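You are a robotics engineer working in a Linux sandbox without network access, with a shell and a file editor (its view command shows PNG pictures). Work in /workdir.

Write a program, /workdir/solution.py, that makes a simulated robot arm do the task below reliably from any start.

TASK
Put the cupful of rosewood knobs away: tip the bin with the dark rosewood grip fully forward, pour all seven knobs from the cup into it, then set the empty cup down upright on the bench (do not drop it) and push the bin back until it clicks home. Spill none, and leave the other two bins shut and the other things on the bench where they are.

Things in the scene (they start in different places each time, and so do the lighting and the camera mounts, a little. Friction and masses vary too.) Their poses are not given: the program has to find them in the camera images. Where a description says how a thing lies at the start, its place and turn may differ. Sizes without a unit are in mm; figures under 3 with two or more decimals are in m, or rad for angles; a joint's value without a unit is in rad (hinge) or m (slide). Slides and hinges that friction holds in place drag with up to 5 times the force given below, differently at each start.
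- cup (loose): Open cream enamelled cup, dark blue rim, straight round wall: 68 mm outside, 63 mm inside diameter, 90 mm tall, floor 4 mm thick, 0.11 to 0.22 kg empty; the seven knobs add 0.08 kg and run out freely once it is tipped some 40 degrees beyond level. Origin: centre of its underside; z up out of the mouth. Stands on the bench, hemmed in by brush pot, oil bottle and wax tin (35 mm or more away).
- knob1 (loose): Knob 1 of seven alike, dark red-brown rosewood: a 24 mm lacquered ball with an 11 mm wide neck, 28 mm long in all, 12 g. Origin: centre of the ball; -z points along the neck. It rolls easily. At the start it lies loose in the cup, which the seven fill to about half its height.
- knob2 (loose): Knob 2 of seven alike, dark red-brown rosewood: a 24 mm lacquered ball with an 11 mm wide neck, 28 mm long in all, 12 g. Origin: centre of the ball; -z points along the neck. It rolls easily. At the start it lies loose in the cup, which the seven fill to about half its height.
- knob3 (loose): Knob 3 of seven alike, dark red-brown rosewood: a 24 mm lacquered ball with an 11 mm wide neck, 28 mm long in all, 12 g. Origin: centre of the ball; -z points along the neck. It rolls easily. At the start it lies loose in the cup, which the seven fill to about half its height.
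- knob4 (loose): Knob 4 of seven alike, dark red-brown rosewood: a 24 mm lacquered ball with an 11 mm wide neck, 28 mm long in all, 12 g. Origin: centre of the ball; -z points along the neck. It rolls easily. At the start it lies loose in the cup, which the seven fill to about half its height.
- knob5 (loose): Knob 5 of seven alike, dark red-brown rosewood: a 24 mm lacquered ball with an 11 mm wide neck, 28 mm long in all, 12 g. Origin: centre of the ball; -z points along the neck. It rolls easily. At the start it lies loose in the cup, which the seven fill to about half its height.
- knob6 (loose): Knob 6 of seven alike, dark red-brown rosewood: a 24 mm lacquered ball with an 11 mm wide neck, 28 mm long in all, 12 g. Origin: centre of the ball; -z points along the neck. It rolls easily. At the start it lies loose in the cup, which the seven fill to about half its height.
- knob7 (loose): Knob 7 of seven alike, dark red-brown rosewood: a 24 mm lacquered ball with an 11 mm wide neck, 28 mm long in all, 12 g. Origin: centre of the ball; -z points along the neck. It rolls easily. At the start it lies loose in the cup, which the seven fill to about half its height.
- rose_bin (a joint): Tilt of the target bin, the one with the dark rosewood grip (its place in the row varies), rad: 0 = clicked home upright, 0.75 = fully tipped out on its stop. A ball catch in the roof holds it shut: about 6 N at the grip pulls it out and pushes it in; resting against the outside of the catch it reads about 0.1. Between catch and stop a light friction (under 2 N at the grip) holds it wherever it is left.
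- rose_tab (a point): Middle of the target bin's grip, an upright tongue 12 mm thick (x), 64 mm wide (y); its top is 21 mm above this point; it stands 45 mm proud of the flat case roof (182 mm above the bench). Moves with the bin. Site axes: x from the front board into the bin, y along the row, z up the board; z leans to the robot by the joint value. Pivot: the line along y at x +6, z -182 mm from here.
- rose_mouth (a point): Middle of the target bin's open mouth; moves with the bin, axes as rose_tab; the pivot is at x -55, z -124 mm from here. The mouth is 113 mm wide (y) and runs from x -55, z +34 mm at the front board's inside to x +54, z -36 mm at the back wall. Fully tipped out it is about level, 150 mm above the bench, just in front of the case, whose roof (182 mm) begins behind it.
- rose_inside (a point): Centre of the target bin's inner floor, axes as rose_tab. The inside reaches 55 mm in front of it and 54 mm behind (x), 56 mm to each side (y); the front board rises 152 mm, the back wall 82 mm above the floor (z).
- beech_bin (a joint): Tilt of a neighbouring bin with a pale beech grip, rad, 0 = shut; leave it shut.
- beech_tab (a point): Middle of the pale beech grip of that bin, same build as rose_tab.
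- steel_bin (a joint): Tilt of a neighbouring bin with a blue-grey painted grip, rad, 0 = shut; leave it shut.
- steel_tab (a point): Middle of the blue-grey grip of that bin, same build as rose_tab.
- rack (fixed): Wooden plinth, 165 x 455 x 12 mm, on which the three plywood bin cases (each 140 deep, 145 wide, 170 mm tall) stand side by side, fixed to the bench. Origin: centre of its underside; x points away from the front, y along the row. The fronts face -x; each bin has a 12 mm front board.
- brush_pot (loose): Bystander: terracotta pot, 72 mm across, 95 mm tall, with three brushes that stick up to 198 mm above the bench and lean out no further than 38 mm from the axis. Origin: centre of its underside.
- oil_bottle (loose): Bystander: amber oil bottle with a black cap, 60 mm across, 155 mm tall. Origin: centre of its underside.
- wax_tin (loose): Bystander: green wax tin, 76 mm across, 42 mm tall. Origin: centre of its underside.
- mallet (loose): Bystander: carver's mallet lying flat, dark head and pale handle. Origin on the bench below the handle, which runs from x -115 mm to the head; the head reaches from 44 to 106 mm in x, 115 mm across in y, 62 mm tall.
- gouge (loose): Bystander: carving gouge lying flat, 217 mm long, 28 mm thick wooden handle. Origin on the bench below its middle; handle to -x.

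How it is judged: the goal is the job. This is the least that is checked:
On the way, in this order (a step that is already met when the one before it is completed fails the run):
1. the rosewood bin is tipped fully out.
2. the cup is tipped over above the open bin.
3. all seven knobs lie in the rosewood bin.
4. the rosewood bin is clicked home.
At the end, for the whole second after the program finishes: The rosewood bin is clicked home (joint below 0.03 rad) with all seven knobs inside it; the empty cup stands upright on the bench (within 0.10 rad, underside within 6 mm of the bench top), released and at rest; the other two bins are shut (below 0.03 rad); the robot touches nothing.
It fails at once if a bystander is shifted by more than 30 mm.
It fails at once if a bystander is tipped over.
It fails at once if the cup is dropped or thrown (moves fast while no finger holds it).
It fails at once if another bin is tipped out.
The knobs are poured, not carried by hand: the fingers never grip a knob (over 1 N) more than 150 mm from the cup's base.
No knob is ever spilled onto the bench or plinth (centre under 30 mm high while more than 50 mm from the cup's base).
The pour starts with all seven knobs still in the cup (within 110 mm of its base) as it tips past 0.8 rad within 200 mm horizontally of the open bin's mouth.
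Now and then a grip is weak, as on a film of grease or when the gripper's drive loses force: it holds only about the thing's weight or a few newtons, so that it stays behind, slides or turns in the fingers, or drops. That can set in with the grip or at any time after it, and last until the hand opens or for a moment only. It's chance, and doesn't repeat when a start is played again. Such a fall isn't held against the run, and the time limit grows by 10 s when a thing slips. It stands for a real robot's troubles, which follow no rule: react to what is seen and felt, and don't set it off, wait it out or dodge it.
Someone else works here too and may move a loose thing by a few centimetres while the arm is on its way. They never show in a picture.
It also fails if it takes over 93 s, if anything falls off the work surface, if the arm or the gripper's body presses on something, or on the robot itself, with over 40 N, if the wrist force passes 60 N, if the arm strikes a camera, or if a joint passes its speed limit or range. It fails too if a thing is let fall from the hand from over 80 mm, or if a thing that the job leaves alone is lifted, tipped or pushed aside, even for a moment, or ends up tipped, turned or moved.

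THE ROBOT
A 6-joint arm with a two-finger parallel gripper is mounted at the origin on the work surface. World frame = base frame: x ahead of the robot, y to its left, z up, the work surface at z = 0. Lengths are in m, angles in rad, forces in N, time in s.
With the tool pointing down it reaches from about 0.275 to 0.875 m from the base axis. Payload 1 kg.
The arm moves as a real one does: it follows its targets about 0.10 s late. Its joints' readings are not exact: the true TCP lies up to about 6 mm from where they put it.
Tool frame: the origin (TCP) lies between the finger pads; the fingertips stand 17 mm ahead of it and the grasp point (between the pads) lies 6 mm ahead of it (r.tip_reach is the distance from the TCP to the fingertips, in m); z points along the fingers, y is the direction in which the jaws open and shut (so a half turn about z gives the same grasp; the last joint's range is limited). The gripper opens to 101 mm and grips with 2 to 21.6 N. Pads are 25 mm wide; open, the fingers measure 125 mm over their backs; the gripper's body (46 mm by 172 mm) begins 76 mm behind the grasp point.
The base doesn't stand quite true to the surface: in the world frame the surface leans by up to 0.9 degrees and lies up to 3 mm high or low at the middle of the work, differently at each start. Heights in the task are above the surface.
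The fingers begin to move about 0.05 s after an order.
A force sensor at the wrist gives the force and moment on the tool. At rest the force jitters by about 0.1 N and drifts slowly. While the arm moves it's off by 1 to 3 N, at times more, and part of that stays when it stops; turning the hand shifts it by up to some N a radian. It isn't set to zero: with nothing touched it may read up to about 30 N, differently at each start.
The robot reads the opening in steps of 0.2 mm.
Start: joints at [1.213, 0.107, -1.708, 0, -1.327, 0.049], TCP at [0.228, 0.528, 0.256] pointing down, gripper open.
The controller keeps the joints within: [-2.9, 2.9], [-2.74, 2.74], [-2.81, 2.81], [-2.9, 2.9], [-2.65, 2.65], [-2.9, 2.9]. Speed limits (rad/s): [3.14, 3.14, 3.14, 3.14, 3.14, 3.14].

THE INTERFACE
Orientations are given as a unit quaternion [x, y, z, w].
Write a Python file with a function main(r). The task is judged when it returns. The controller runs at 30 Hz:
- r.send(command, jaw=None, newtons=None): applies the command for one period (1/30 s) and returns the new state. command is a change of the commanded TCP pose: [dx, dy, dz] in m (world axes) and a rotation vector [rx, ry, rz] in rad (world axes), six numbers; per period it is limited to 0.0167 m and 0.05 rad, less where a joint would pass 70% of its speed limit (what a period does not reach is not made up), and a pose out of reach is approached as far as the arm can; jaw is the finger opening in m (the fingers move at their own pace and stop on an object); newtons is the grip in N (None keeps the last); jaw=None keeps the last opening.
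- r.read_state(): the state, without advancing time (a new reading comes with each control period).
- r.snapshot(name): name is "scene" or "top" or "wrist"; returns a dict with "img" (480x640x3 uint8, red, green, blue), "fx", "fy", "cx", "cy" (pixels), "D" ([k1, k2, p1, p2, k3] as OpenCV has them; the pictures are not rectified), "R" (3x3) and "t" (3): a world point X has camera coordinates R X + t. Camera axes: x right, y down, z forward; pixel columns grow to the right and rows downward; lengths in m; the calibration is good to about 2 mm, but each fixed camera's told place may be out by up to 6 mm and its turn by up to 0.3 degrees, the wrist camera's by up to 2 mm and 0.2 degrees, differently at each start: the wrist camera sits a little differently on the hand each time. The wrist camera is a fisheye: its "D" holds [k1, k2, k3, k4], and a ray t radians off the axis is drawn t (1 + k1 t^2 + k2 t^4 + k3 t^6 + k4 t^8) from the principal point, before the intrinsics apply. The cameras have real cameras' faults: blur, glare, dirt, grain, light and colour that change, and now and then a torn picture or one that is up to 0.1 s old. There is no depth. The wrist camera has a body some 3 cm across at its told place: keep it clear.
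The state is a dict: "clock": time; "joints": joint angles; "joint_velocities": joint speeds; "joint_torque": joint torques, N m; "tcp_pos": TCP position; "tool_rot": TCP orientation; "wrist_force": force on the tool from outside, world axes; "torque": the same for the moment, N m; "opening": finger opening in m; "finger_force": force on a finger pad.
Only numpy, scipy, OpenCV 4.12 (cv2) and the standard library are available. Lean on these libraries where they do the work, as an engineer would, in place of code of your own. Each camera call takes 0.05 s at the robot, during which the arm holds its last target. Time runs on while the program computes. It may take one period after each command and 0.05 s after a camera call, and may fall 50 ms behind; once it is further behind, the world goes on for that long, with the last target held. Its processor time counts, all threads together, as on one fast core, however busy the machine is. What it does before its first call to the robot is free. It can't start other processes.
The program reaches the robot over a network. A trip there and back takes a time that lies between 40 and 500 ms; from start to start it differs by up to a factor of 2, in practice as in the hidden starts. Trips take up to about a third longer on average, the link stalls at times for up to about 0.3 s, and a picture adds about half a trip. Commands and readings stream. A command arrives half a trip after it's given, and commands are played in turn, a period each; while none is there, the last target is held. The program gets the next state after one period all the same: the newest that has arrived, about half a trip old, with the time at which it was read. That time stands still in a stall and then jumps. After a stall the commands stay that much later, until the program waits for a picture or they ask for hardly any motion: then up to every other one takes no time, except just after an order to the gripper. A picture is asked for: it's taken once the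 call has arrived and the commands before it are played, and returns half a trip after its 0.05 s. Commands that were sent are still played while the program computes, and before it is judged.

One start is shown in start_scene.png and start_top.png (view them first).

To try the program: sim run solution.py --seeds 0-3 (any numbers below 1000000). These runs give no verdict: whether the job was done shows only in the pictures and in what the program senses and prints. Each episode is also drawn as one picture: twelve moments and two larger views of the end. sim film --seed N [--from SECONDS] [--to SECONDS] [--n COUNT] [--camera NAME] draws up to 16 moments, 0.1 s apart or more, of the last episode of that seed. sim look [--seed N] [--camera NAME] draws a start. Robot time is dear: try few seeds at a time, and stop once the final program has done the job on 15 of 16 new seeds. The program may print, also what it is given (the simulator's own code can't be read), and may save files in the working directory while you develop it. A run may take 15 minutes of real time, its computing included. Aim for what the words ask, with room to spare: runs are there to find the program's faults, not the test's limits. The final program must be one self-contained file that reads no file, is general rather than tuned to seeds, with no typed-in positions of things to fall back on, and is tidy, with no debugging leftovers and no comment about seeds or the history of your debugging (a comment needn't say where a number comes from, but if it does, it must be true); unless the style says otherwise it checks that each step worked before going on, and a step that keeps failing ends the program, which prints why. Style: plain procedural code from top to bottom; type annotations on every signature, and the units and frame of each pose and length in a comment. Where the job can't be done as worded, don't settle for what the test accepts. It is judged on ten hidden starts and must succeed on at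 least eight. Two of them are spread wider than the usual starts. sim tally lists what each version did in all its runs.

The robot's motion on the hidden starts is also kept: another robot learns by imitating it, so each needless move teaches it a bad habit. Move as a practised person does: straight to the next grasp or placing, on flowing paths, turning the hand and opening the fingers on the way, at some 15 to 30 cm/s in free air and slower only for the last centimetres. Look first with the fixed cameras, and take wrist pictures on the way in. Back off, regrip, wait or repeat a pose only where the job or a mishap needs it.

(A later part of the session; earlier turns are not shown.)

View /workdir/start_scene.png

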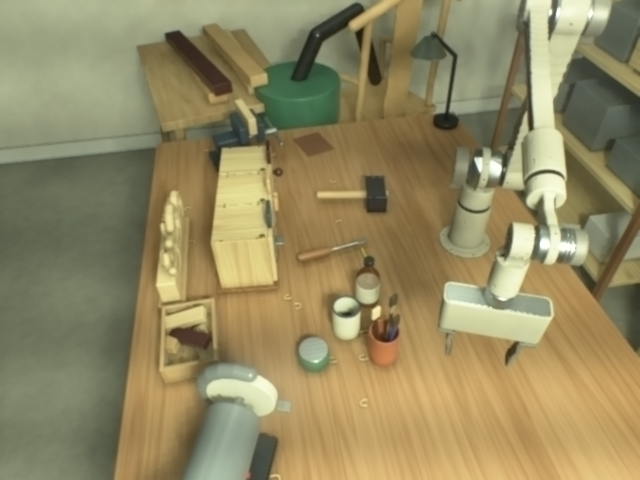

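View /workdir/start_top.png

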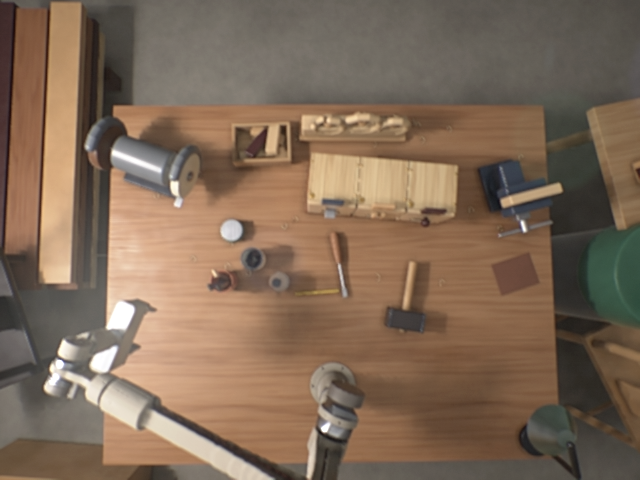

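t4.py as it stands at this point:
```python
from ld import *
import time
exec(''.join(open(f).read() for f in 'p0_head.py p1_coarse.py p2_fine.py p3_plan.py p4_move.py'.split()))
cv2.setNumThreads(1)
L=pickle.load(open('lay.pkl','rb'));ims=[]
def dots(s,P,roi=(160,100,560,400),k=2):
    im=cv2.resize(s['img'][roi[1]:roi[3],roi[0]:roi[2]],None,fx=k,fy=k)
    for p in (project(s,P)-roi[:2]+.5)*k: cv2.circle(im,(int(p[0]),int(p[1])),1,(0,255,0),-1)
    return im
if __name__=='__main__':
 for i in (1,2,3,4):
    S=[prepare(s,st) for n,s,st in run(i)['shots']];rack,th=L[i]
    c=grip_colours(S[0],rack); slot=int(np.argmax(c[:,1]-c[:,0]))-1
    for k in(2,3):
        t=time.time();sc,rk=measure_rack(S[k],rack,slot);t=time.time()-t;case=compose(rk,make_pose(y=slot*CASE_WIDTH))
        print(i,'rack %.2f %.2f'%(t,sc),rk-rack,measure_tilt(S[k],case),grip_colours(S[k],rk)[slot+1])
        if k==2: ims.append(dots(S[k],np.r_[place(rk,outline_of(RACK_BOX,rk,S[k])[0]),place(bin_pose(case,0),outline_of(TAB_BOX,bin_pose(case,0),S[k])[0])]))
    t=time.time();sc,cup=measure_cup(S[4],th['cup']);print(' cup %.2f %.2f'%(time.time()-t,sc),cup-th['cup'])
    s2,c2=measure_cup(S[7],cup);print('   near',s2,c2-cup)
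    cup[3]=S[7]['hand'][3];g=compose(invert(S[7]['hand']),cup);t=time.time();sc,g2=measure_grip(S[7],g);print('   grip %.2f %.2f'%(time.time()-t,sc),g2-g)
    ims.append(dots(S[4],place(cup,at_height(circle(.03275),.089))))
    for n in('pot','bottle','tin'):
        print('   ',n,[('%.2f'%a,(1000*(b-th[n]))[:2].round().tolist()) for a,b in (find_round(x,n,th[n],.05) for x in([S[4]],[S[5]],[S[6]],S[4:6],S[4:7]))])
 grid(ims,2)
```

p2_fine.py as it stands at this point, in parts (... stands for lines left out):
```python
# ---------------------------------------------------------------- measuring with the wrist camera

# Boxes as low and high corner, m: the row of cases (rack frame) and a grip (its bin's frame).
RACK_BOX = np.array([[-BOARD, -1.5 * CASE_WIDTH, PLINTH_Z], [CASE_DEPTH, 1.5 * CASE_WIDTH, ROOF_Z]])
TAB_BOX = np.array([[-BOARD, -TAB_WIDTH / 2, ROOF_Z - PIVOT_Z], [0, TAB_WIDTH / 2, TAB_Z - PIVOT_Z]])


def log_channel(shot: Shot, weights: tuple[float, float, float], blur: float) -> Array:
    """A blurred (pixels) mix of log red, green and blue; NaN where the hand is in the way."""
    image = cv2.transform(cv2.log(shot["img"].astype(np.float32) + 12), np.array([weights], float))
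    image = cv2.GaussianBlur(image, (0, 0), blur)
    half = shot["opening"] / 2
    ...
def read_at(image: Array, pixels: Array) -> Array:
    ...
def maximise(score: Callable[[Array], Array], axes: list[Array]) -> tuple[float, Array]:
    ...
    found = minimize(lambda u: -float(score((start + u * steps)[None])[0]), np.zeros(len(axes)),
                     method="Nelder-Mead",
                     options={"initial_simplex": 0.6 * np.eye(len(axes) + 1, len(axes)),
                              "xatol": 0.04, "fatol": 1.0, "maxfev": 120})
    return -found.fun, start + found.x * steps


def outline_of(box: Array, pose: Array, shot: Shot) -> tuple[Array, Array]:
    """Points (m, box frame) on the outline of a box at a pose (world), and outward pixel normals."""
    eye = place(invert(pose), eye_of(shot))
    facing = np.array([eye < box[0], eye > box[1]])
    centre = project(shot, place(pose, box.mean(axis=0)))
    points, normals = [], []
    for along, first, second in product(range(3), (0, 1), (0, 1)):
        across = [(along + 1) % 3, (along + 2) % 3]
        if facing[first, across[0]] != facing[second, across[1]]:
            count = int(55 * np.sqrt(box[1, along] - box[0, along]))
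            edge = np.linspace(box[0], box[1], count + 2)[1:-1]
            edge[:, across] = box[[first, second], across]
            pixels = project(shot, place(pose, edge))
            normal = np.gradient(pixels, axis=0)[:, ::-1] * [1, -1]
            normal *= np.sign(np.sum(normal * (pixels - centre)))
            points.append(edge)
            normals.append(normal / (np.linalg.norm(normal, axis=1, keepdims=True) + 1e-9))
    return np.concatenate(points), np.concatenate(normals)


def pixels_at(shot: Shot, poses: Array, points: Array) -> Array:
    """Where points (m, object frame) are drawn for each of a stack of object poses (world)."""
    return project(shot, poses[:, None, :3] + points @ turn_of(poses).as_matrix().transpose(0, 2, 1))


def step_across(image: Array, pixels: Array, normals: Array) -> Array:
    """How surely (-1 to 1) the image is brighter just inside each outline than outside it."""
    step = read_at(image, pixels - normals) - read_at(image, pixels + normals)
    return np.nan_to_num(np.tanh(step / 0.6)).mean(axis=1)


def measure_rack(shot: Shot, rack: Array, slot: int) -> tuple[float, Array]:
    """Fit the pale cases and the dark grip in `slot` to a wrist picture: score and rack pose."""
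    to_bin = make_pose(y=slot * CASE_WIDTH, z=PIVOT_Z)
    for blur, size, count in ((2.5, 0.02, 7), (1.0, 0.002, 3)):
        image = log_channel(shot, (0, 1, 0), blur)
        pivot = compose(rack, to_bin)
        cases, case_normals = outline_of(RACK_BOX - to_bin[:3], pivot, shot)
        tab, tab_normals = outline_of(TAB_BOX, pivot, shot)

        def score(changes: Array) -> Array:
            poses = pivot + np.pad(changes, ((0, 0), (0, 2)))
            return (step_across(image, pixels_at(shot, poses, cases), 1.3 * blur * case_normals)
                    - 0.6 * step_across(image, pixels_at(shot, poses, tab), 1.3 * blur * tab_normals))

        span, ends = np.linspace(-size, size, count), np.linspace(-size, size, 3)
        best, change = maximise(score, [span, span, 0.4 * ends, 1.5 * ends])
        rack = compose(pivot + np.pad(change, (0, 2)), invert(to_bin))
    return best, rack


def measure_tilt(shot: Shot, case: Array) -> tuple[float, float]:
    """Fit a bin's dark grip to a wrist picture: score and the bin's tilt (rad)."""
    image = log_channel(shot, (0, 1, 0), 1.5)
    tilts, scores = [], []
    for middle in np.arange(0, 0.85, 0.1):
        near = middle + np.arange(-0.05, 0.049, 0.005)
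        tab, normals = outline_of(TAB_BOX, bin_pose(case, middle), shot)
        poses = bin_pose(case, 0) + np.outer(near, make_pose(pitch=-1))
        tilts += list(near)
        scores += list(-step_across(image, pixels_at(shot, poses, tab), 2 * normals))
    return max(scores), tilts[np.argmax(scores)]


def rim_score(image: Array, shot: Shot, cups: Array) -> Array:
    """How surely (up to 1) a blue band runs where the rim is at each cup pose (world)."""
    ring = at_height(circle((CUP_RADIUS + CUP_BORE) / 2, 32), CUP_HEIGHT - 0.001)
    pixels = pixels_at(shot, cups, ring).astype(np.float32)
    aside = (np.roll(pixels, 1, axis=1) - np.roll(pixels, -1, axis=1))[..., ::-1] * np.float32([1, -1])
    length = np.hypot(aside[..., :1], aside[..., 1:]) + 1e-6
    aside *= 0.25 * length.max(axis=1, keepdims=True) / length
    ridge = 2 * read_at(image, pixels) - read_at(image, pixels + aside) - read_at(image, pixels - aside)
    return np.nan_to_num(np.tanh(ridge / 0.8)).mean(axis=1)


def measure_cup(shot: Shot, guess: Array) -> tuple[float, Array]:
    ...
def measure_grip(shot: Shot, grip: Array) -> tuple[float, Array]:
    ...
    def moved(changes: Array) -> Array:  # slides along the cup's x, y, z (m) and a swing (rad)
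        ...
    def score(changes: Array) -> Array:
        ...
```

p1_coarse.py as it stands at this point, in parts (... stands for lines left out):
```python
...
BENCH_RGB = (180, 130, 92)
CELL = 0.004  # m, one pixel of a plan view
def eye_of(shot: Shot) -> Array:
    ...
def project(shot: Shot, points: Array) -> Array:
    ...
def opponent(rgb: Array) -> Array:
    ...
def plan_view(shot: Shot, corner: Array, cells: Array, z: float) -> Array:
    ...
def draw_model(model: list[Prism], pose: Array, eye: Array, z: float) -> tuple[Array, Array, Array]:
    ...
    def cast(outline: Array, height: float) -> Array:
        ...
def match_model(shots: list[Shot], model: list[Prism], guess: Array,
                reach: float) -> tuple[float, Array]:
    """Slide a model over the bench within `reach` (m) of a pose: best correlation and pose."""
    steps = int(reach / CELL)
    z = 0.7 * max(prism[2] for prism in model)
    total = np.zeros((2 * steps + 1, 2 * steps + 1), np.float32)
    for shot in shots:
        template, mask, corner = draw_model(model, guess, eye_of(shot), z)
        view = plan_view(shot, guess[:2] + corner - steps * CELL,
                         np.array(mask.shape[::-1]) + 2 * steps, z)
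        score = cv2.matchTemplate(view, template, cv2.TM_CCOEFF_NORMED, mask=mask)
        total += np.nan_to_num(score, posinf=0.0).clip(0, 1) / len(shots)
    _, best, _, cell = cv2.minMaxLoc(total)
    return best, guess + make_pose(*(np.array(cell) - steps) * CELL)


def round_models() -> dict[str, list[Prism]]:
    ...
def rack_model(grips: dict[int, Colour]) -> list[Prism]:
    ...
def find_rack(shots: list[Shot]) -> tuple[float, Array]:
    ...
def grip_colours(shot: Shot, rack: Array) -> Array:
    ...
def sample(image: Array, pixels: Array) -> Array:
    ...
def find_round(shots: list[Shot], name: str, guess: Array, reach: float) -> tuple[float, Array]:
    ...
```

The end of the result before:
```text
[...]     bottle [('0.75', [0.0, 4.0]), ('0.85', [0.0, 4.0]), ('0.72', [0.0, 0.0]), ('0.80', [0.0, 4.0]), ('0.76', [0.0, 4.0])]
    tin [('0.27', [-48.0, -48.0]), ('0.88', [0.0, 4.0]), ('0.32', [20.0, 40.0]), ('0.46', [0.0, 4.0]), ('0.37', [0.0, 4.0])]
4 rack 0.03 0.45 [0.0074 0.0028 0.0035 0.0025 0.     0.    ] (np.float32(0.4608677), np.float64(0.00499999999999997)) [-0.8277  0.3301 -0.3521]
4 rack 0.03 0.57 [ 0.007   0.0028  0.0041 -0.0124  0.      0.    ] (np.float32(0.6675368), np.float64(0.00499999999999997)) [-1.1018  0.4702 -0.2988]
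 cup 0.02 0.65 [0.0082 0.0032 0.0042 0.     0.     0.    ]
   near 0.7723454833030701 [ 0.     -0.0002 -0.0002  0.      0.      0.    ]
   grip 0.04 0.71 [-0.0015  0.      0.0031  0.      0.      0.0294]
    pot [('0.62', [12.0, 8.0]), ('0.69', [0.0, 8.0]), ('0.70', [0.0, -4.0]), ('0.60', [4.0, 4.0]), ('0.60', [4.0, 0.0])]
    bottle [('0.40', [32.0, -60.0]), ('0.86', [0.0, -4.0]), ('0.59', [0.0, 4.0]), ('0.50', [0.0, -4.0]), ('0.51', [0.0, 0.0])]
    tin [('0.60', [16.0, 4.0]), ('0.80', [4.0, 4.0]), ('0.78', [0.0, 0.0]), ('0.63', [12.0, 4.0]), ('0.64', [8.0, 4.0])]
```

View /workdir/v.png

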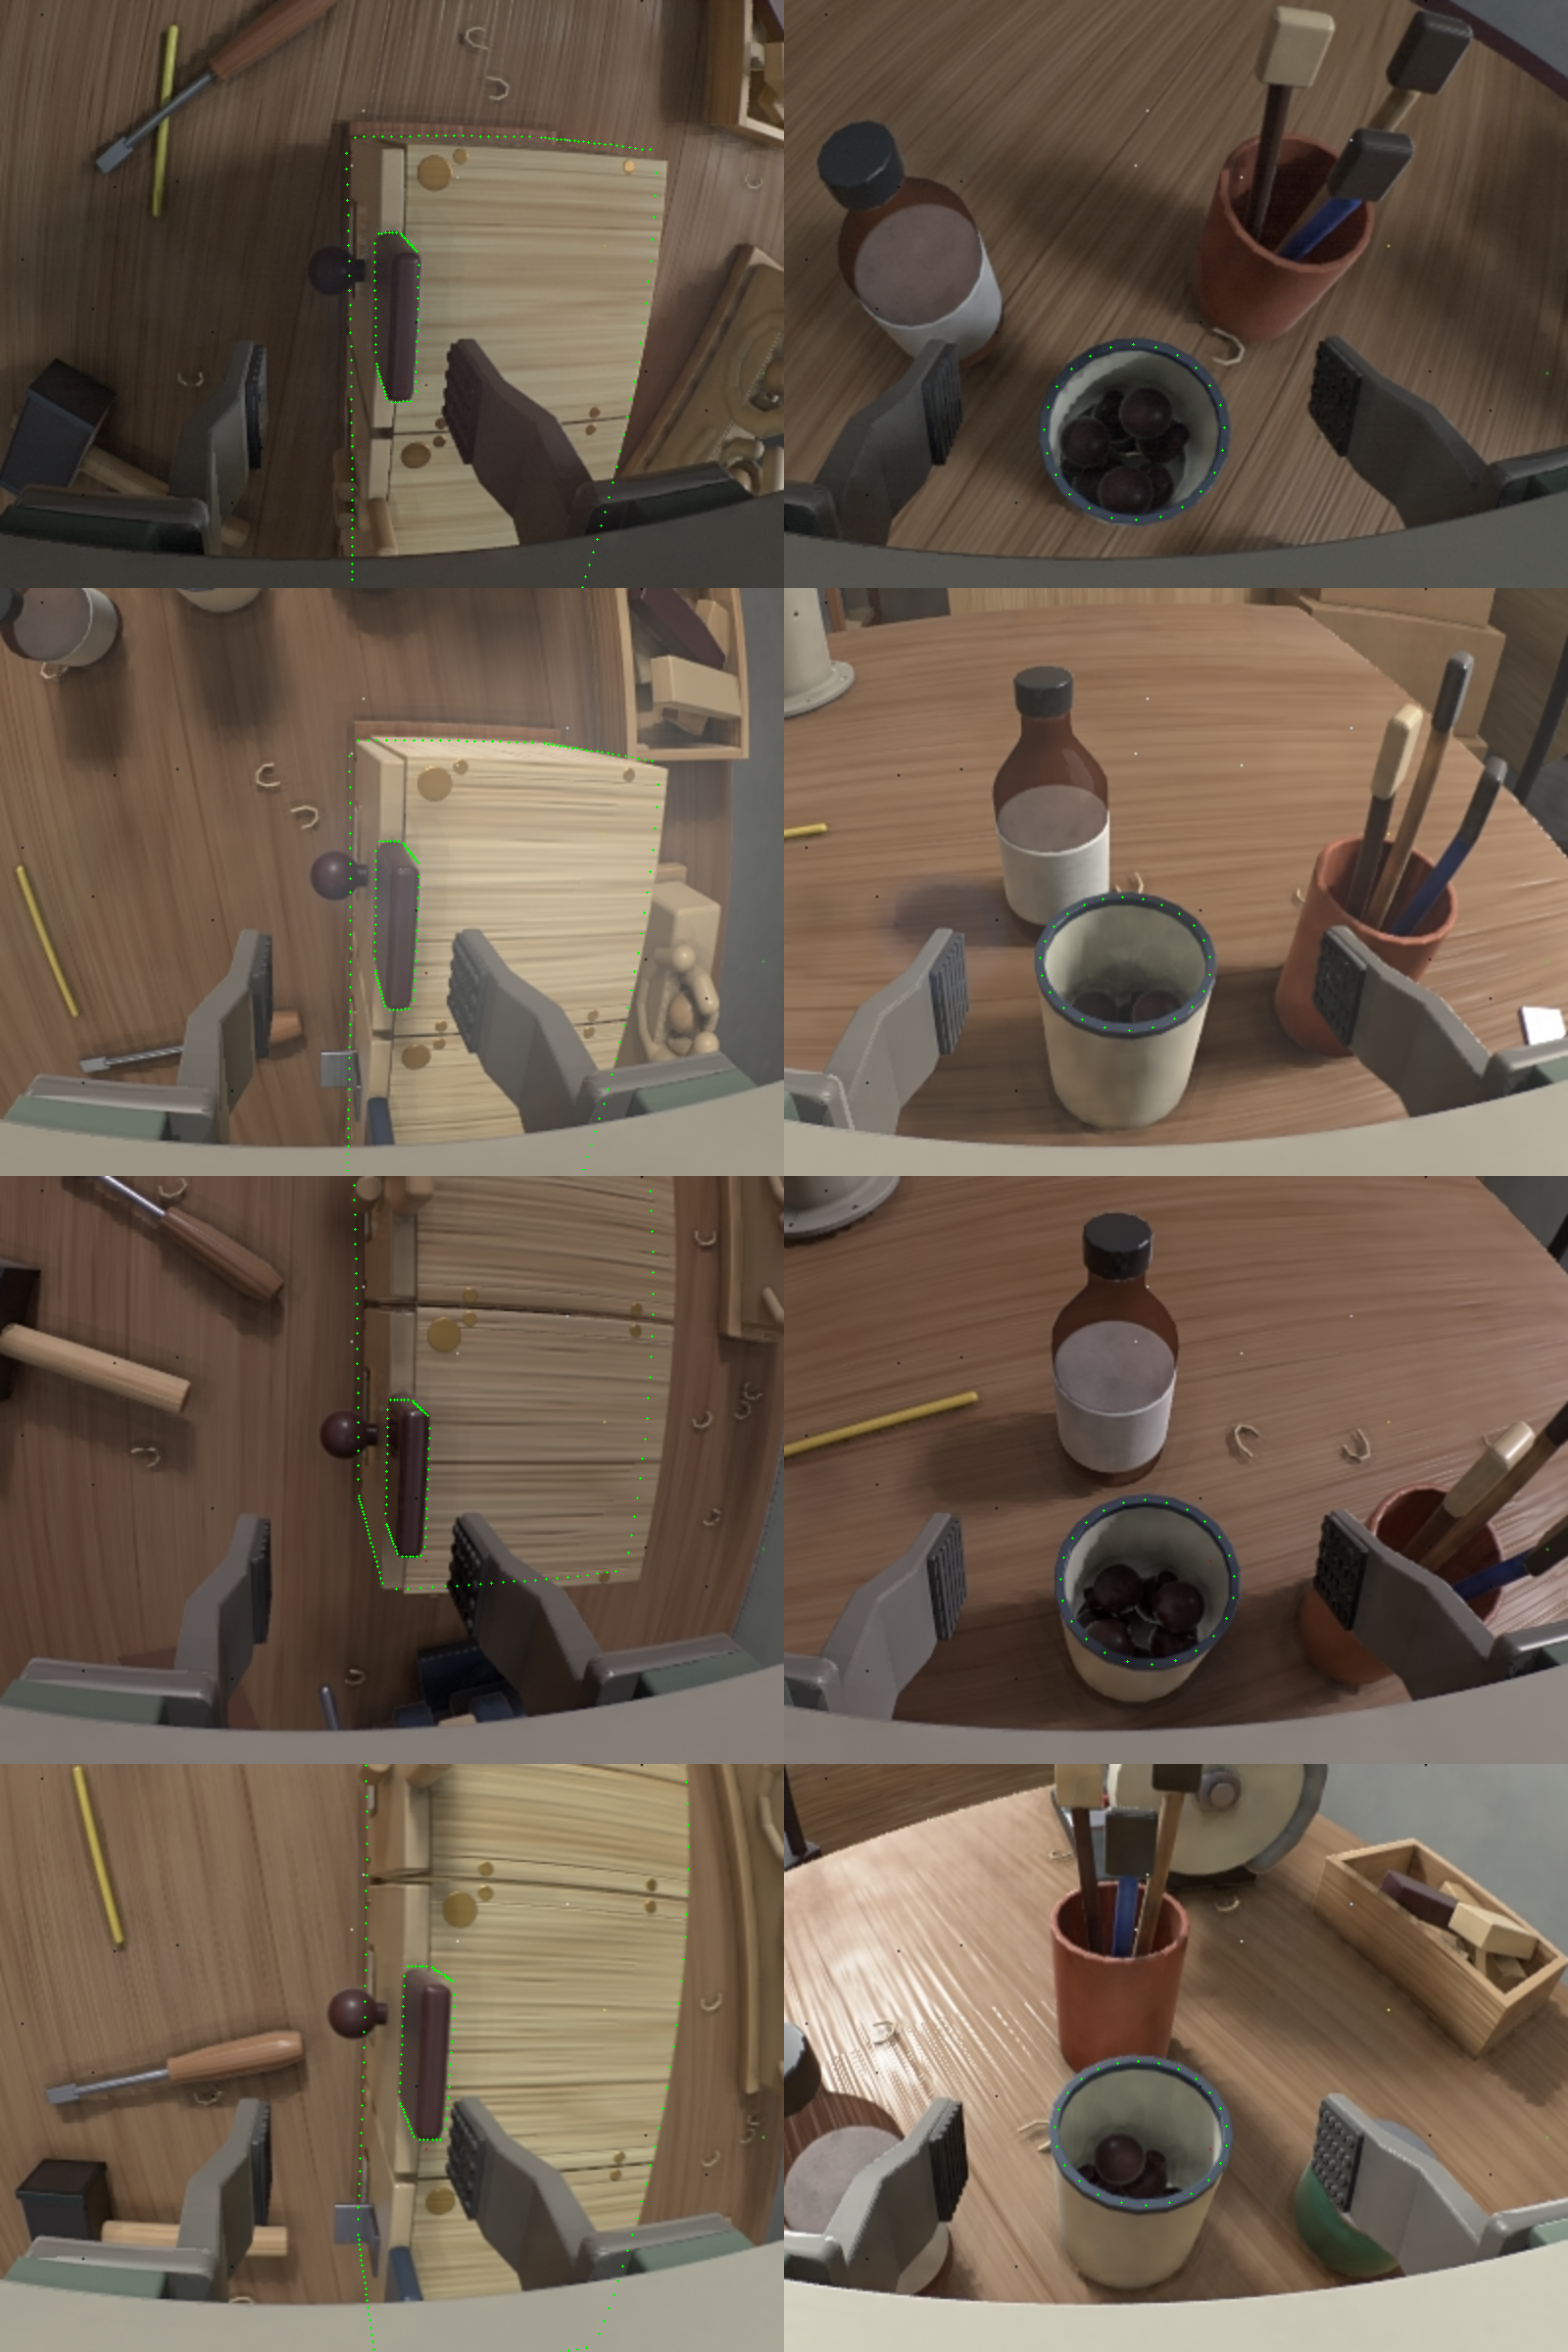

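```bash
cd /workdir; python3 - <<'E'
s=open('p2_fine.py').read()
a=s.index("def measure_rack");b=s.index("def measure_tilt")
s=s[:a]+'''def measure_rack(shot: Shot, rack: Array, slot: int) -> tuple[float, Array]:
    """Fit the dark grip in `slot`, then the pale cases, to a wrist picture: score and pose (world)."""
    middle = make_pose(*TAB_BOX.mean(axis=0) + [0, slot * CASE_WIDTH, PIVOT_Z])
    pose = compose(rack, middle)
    wide, little = np.linspace(-0.024, 0.024, 21), np.array([-0.0004, 0.0004])
    image = log_channel(shot, (-0.3, 1.3, 0), 1.3)
    for weight, axes in ((0.3, [wide, wide, 8 * little, 25 * little]),
                         (2.0, [little, little, 0.7 * wide, 3.5 * wide])):
        cases, case_normals = outline_of(RACK_BOX - middle[:3], pose, shot)
        tab, tab_normals = outline_of(TAB_BOX - TAB_BOX.mean(axis=0), pose, shot)
        ray = eye_of(shot) - pose[:3]
        basis = np.array([make_pose(x=1), make_pose(y=1), make_pose(*ray / ray[2]), make_pose(heading=1)])

        def score(changes: Array) -> Array:
            poses = pose + changes @ basis
            return (weight * step_across(image, pixels_at(shot, poses, cases), case_normals)
                    - step_across(image, pixels_at(shot, poses, tab), tab_normals)) / (1 + weight)

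        best, change = maximise(score, axes)
        pose = pose + change @ basis
    return best, compose(pose, invert(middle))


'''+s[b:]
s=s.replace("read_at(image, pixels - normals) - read_at(image, pixels + normals)","read_at(image, pixels - 1.5 * normals) - read_at(image, pixels + 1.5 * normals)").replace("step / 0.6","step / 0.4").replace("2 * normals)","normals)")
open('p2_fine.py','w').write(s)
s=open('p1_coarse.py').read()
s=s.replace('''    _, best, _, cell = cv2.minMaxLoc(total)
    return best, guess + make_pose(*(np.array(cell) - steps) * CELL)''','''    _, best, _, cell = cv2.minMaxLoc(cv2.resize(total, None, fx=3, fy=3, interpolation=cv2.INTER_CUBIC))
    return best, guess + make_pose(*((np.array(cell) - 1) / 3 - steps) * CELL)''')
open('p1_coarse.py','w').write(s)
E
OMP_NUM_THREADS=1 python3 t4.py | grep rack
cat > t5.py <<'E'
exec(open('t4.py').read().split("if __name__")[0])
D=[]
for i in (1,2,3,4):
    S=[prepare(s,st) for n,s,st in run(i)['shots']];rack,th=L[i]
    c=grip_colours(S[0],rack); slot=int(np.argmax(c[:,1]-c[:,0]))-1
    D+=[(S[2],rack,slot),(S[3],rack,slot)]
def ev():
    R=[measure_rack(*d) for d in D];return '%.3f'%np.mean([r[0] for r in R]),np.mean([R[k][1]-R[k+1][1] for k in(0,2,4,6)],0)[:4]
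for name,idx in(('front',(0,0)),('back',(1,0)),('bottom',(0,2))):
    v=RACK_BOX[idx]
    for d in(-.004,-.002,0,.002,.004): RACK_BOX[idx]=v+d;print(name,d,*ev())
    RACK_BOX[idx]=v
E
python3 t5.py
```

```text
1 rack 0.09 0.35 [ 0.0005 -0.0154 -0.0103 -0.0009  0.      0.    ] (np.float32(0.619996), np.float64(-2.7755575615628914e-17)) [-0.8338  0.1109 -0.3169]
1 rack 0.07 0.30 [ 0.0059 -0.0155 -0.0082 -0.0053  0.      0.    ] (np.float32(0.66331446), np.float64(-2.7755575615628914e-17)) [-0.9638  0.2326 -0.2854]
2 rack 0.08 0.33 [-0.0015 -0.0068  0.0023  0.0147  0.      0.    ] (np.float32(0.448849), np.float64(-2.7755575615628914e-17)) [-0.5977  0.0267 -0.2949]
2 rack 0.07 0.28 [ 0.0025 -0.0103 -0.002   0.0275  0.      0.    ] (np.float32(0.49160624), np.float64(0.00499999999999997)) [-0.6566 -0.0272 -0.2832]
3 rack 0.08 0.30 [ 0.0113 -0.0136 -0.0258 -0.0287  0.      0.    ] (np.float32(0.63598627), np.float64(-2.7755575615628914e-17)) [-0.9008  0.4371 -0.3198]
3 rack 0.08 0.40 [ 0.0155 -0.0079 -0.0085 -0.0516  0.      0.    ] (np.float32(0.835998), np.float64(-2.7755575615628914e-17)) [-1.1856  0.3945 -0.0832]
4 rack 0.07 0.38 [0.0073 0.0022 0.0036 0.0032 0.     0.    ] (np.float32(0.5209829), np.float64(0.00499999999999997)) [-0.8357  0.341  -0.3422]
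4 rack 0.07 0.45 [ 0.0074  0.0013  0.0041 -0.002   0.      0.    ] (np.float32(0.77976954), np.float64(0.00499999999999997)) [-1.1151  0.4753 -0.3008]
front -0.004 0.313 [-0.0035 -0.0015 -0.0057 -0.015 ]
front -0.002 0.331 [-0.0037  0.0001 -0.0026  0.0036]
front 0 0.347 [-0.0034 -0.0003 -0.0039  0.0049]
front 0.002 0.361 [-0.0034  0.0007 -0.002   0.0001]
front 0.004 0.365 [-0.0042 -0.0006 -0.0034 -0.0225]
back -0.004 0.331 [-0.0042  0.0015 -0.0005  0.0005]
back -0.002 0.340 [-0.0039  0.0001 -0.0025  0.0085]
back 0 0.347 [-0.0034 -0.0003 -0.0039  0.0049]
back 0.002 0.356 [-0.0034  0.0003 -0.0023  0.0025]
back 0.004 0.363 [-0.0029  0.0005 -0.0025 -0.0008]
bottom -0.004 0.343 [-0.003  -0.0007 -0.0046  0.0012]
bottom -0.002 0.346 [-0.002  -0.0011 -0.0058  0.0023]
bottom 0 0.347 [-0.0034 -0.0003 -0.0039  0.0049]
bottom 0.002 0.350 [-0.0034 -0.0001 -0.0031  0.0077]
bottom 0.004 0.352 [-0.0029 -0.0003 -0.0037  0.006 ]
```

```bash
cd /workdir; cat > t5.py <<'E'
exec(open('t4.py').read().split("if __name__")[0])
for i in (1,2,3,4):
    S=[prepare(s,st) for n,s,st in run(i)['shots']];rack,th=L[i]
    c=grip_colours(S[0],rack); slot=int(np.argmax(c[:,1]-c[:,0]))-1
    for k in (2,3):
        sc,rk=measure_rack(S[k],rack,slot);case=compose(rk,make_pose(y=slot*CASE_WIDTH));print(i,'%.2f'%sc,case-compose(rack,make_pose(y=slot*CASE_WIDTH)))
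        ims.append(dots(S[k],np.r_[place(rk,outline_of(RACK_BOX,rk,S[k])[0]),place(bin_pose(case,0),outline_of(TAB_BOX,bin_pose(case,0),S[k])[0])][::2],(310 if k==2 else 390,0,560 if k==2 else 640,400)))
grid(ims,4)
E
python3 t5.py
```

View /workdir/v.png

```text
1 0.35 [ 0.0006 -0.0154 -0.0103 -0.0009  0.      0.    ]
1 0.30 [ 0.0066 -0.0154 -0.0082 -0.0053  0.      0.    ]
2 0.33 [-0.0036 -0.0065  0.0023  0.0147  0.      0.    ]
2 0.28 [-0.0014 -0.0096 -0.002   0.0275  0.      0.    ]
3 0.30 [ 0.0071 -0.0137 -0.0258 -0.0287  0.      0.    ]
3 0.40 [ 0.0081 -0.0079 -0.0085 -0.0516  0.      0.    ]
4 0.38 [0.0073 0.0022 0.0036 0.0032 0.     0.    ]
4 0.45 [ 0.0074  0.0013  0.0041 -0.002   0.      0.    ]
```

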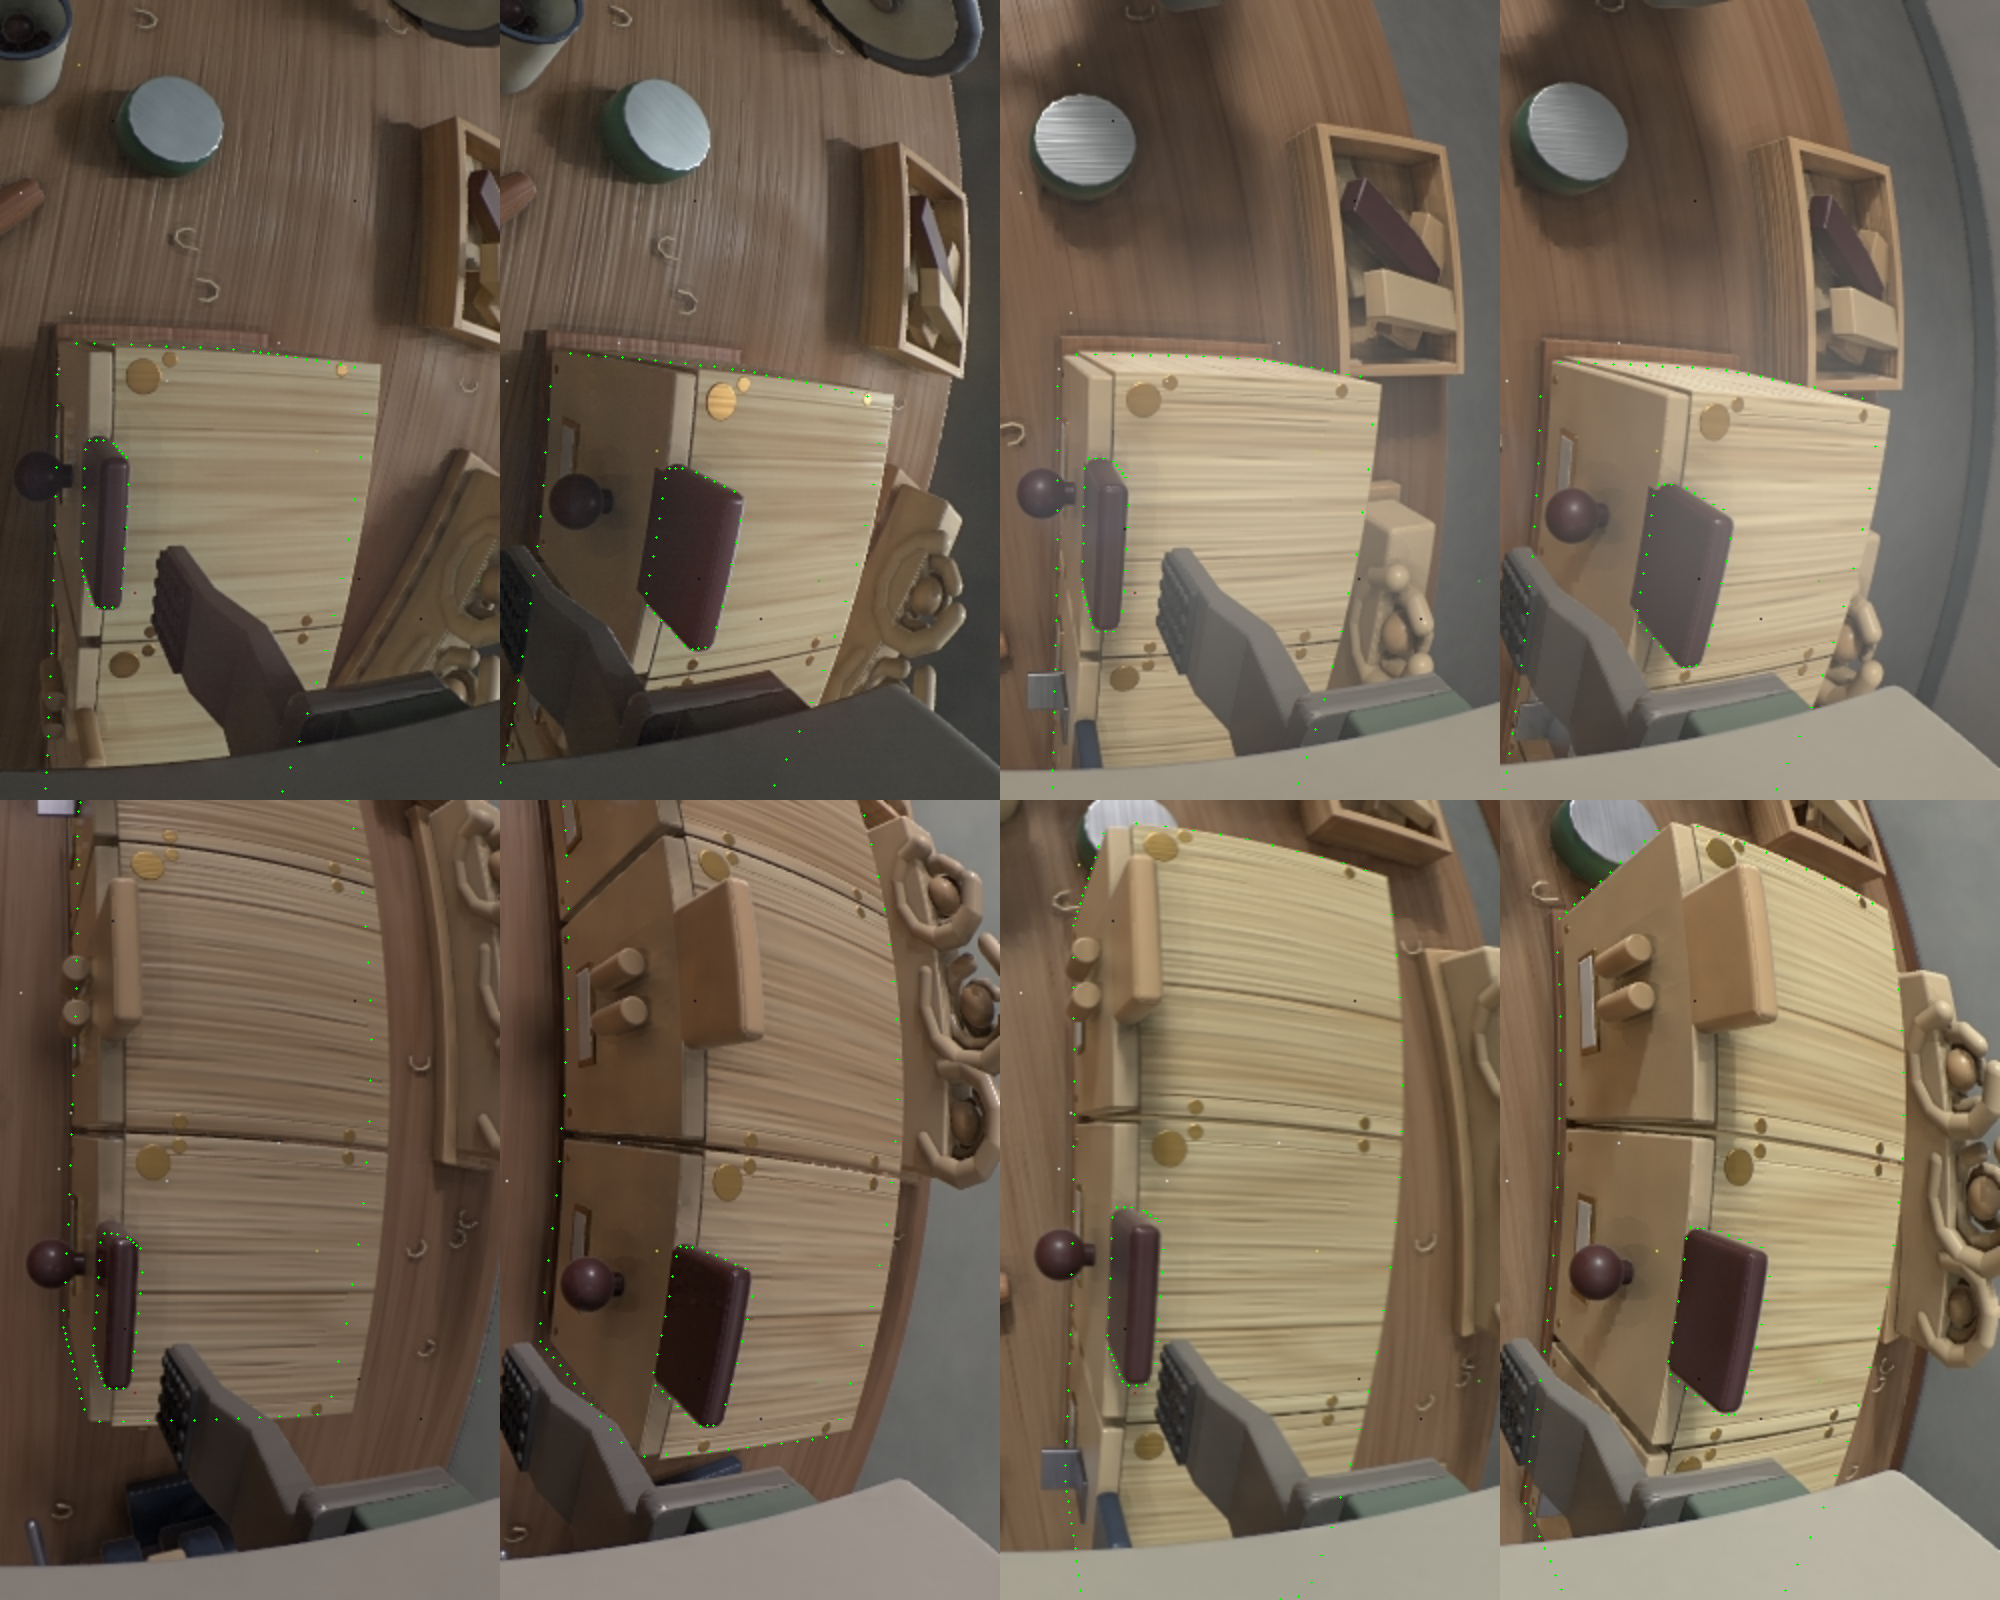

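```bash
cd /workdir; python3 - <<'E'
s=open('p2_fine.py').read()
a=s.index("def measure_rack");b=s.index("def measure_tilt")
s=s[:a]+'''def measure_rack(shot: Shot, rack: Array, slot: int) -> tuple[float, Array]:
    """Fit the dark grip in `slot`, then the roof too, to a wrist picture: score and pose (world)."""
    middle = make_pose(*TAB_BOX.mean(axis=0) + [0, slot * CASE_WIDTH, PIVOT_Z])
    pose = compose(rack, middle)
    bright, yellow = log_channel(shot, (0, 1, 0), 1.0), log_channel(shot, (-1.5, 2.5, -0.4), 1.5)
    wide, some = np.linspace(-0.024, 0.024, 21), np.linspace(-0.014, 0.014, 11)
    little = np.array([-0.0005, 0.0005])
    for weight, axes in ((0.0, [wide, wide, little, 20 * little]),
                         (1.0, [little, little, some, 5 * some])):
        tab, tab_normals = outline_of(TAB_BOX - TAB_BOX.mean(axis=0), pose, shot)
        cases, case_normals = outline_of(RACK_BOX - middle[:3], pose, shot)
        seams, seam_normals = trace(SEAMS - middle[:3], pose, shot)
        lit = cases[:, 0] > 0  # the foot of the fronts is lost in shadow
        ray = eye_of(shot) - pose[:3]
        basis = np.array([make_pose(x=1), make_pose(y=1), weight * make_pose(*ray / ray[2]),
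                          make_pose(heading=weight)])

        def score(changes: Array) -> Array:
            poses = pose + changes @ basis
            total = -0.5 * step_across(bright, pixels_at(shot, poses, tab), tab_normals)
            if weight:
                total += step_across(yellow, pixels_at(shot, poses, cases[lit]), case_normals[lit])
                total -= ridge_along(bright, pixels_at(shot, poses, seams), 2.5 * seam_normals, 0.3)
            return total

        best, change = maximise(score, axes)
        pose = pose + change @ basis
    return best, compose(pose, invert(middle))


'''+s[b:]
a=s.index("def outline_of");b=s.index("def pixels_at")
s=s[:a]+'''def trace(lines: Array, pose: Array, shot: Shot) -> tuple[Array, Array]:
    """Points along lines (pairs of ends, m, frame of a world pose), and outward pixel normals."""
    centre = project(shot, place(pose, lines.mean(axis=(0, 1))))
    points, normals = [], []
    for start, end in lines:
        points.append(np.linspace(start, end, int(55 * np.linalg.norm(end - start) ** 0.5) + 2)[1:-1])
        pixels = project(shot, place(pose, points[-1]))
        normal = np.gradient(pixels, axis=0)[:, ::-1] * [1, -1]
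        normal *= np.sign(np.sum(normal * (pixels - centre)))
        normals.append(normal / (np.linalg.norm(normal, axis=1, keepdims=True) + 1e-9))
    return np.concatenate(points), np.concatenate(normals)


def outline_of(box: Array, pose: Array, shot: Shot) -> tuple[Array, Array]:
    """Trace the edges that bound, in a picture, a box (m) at a pose (world)."""
    eye = place(invert(pose), eye_of(shot))
    facing = np.array([eye < box[0], eye > box[1]])
    edges = []
    for along, first, second in product(range(3), (0, 1), (0, 1)):
        across = [(along + 1) % 3, (along + 2) % 3]
        if facing[first, across[0]] != facing[second, across[1]]:
            edges.append(box.copy())
            edges[-1][:, across] = box[[first, second], across]
    return trace(np.array(edges), pose, shot)


'''+s[b:]
s=s.replace('''def measure_rack''','''def ridge_along(image: Array, pixels: Array, aside: Array, contrast: float) -> Array:
    """How surely (-1 to 1) the image is brighter on each line than `aside` (pixels) of it."""
    ridge = 2 * read_at(image, pixels) - read_at(image, pixels + aside) - read_at(image, pixels - aside)
    return np.nan_to_num(np.tanh(ridge / contrast)).mean(axis=1)


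def measure_rack''')
s=s.replace('''    ridge = 2 * read_at(image, pixels) - read_at(image, pixels + aside) - read_at(image, pixels - aside)
    return np.nan_to_num(np.tanh(ridge / 0.8)).mean(axis=1)''','''    return ridge_along(image, pixels, aside, 0.8)''')
s=s.replace('''TAB_BOX = np.array([[-BOARD, -TAB_WIDTH / 2, ROOF_Z - PIVOT_Z], [0, TAB_WIDTH / 2, TAB_Z - PIVOT_Z]])
''','''TAB_BOX = np.array([[-BOARD, -TAB_WIDTH / 2, 0.154], [0, TAB_WIDTH / 2, TAB_Z - PIVOT_Z - 0.001]])
# The dark joints in the roof as pairs of ends, m, rack frame.
SEAMS = np.array([[[0, -1.5 * CASE_WIDTH, ROOF_Z], [0, 1.5 * CASE_WIDTH, ROOF_Z]],
                  [[0, -CASE_WIDTH / 2, ROOF_Z], [CASE_DEPTH, -CASE_WIDTH / 2, ROOF_Z]],
                  [[0, CASE_WIDTH / 2, ROOF_Z], [CASE_DEPTH, CASE_WIDTH / 2, ROOF_Z]]])
''')
open('p2_fine.py','w').write(s)
E
sed -i 's/np.r_\[place(rk,outline/np.r_[place(rk,trace(SEAMS,rk,S[k])[0]),place(rk,outline/' t5.py; python3 t5.py
```

View /workdir/v.png

```text
1 0.74 [-0.0005 -0.0134 -0.001  -0.0021  0.      0.    ]
1 0.76 [ 0.0018 -0.0138 -0.0007 -0.0073  0.      0.    ]
2 0.68 [-0.0036 -0.0054  0.0042  0.004   0.      0.    ]
2 0.64 [-0.004  -0.006   0.0037  0.0034  0.      0.    ]
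3 1.05 [ 0.0012 -0.0022  0.0043  0.0026  0.      0.    ]
3 1.21 [ 0.0003 -0.0028  0.004   0.0018  0.      0.    ]
4 1.12 [0.0063 0.0025 0.0056 0.0046 0.     0.    ]
4 1.40 [0.0069 0.0016 0.0054 0.0051 0.     0.    ]
```

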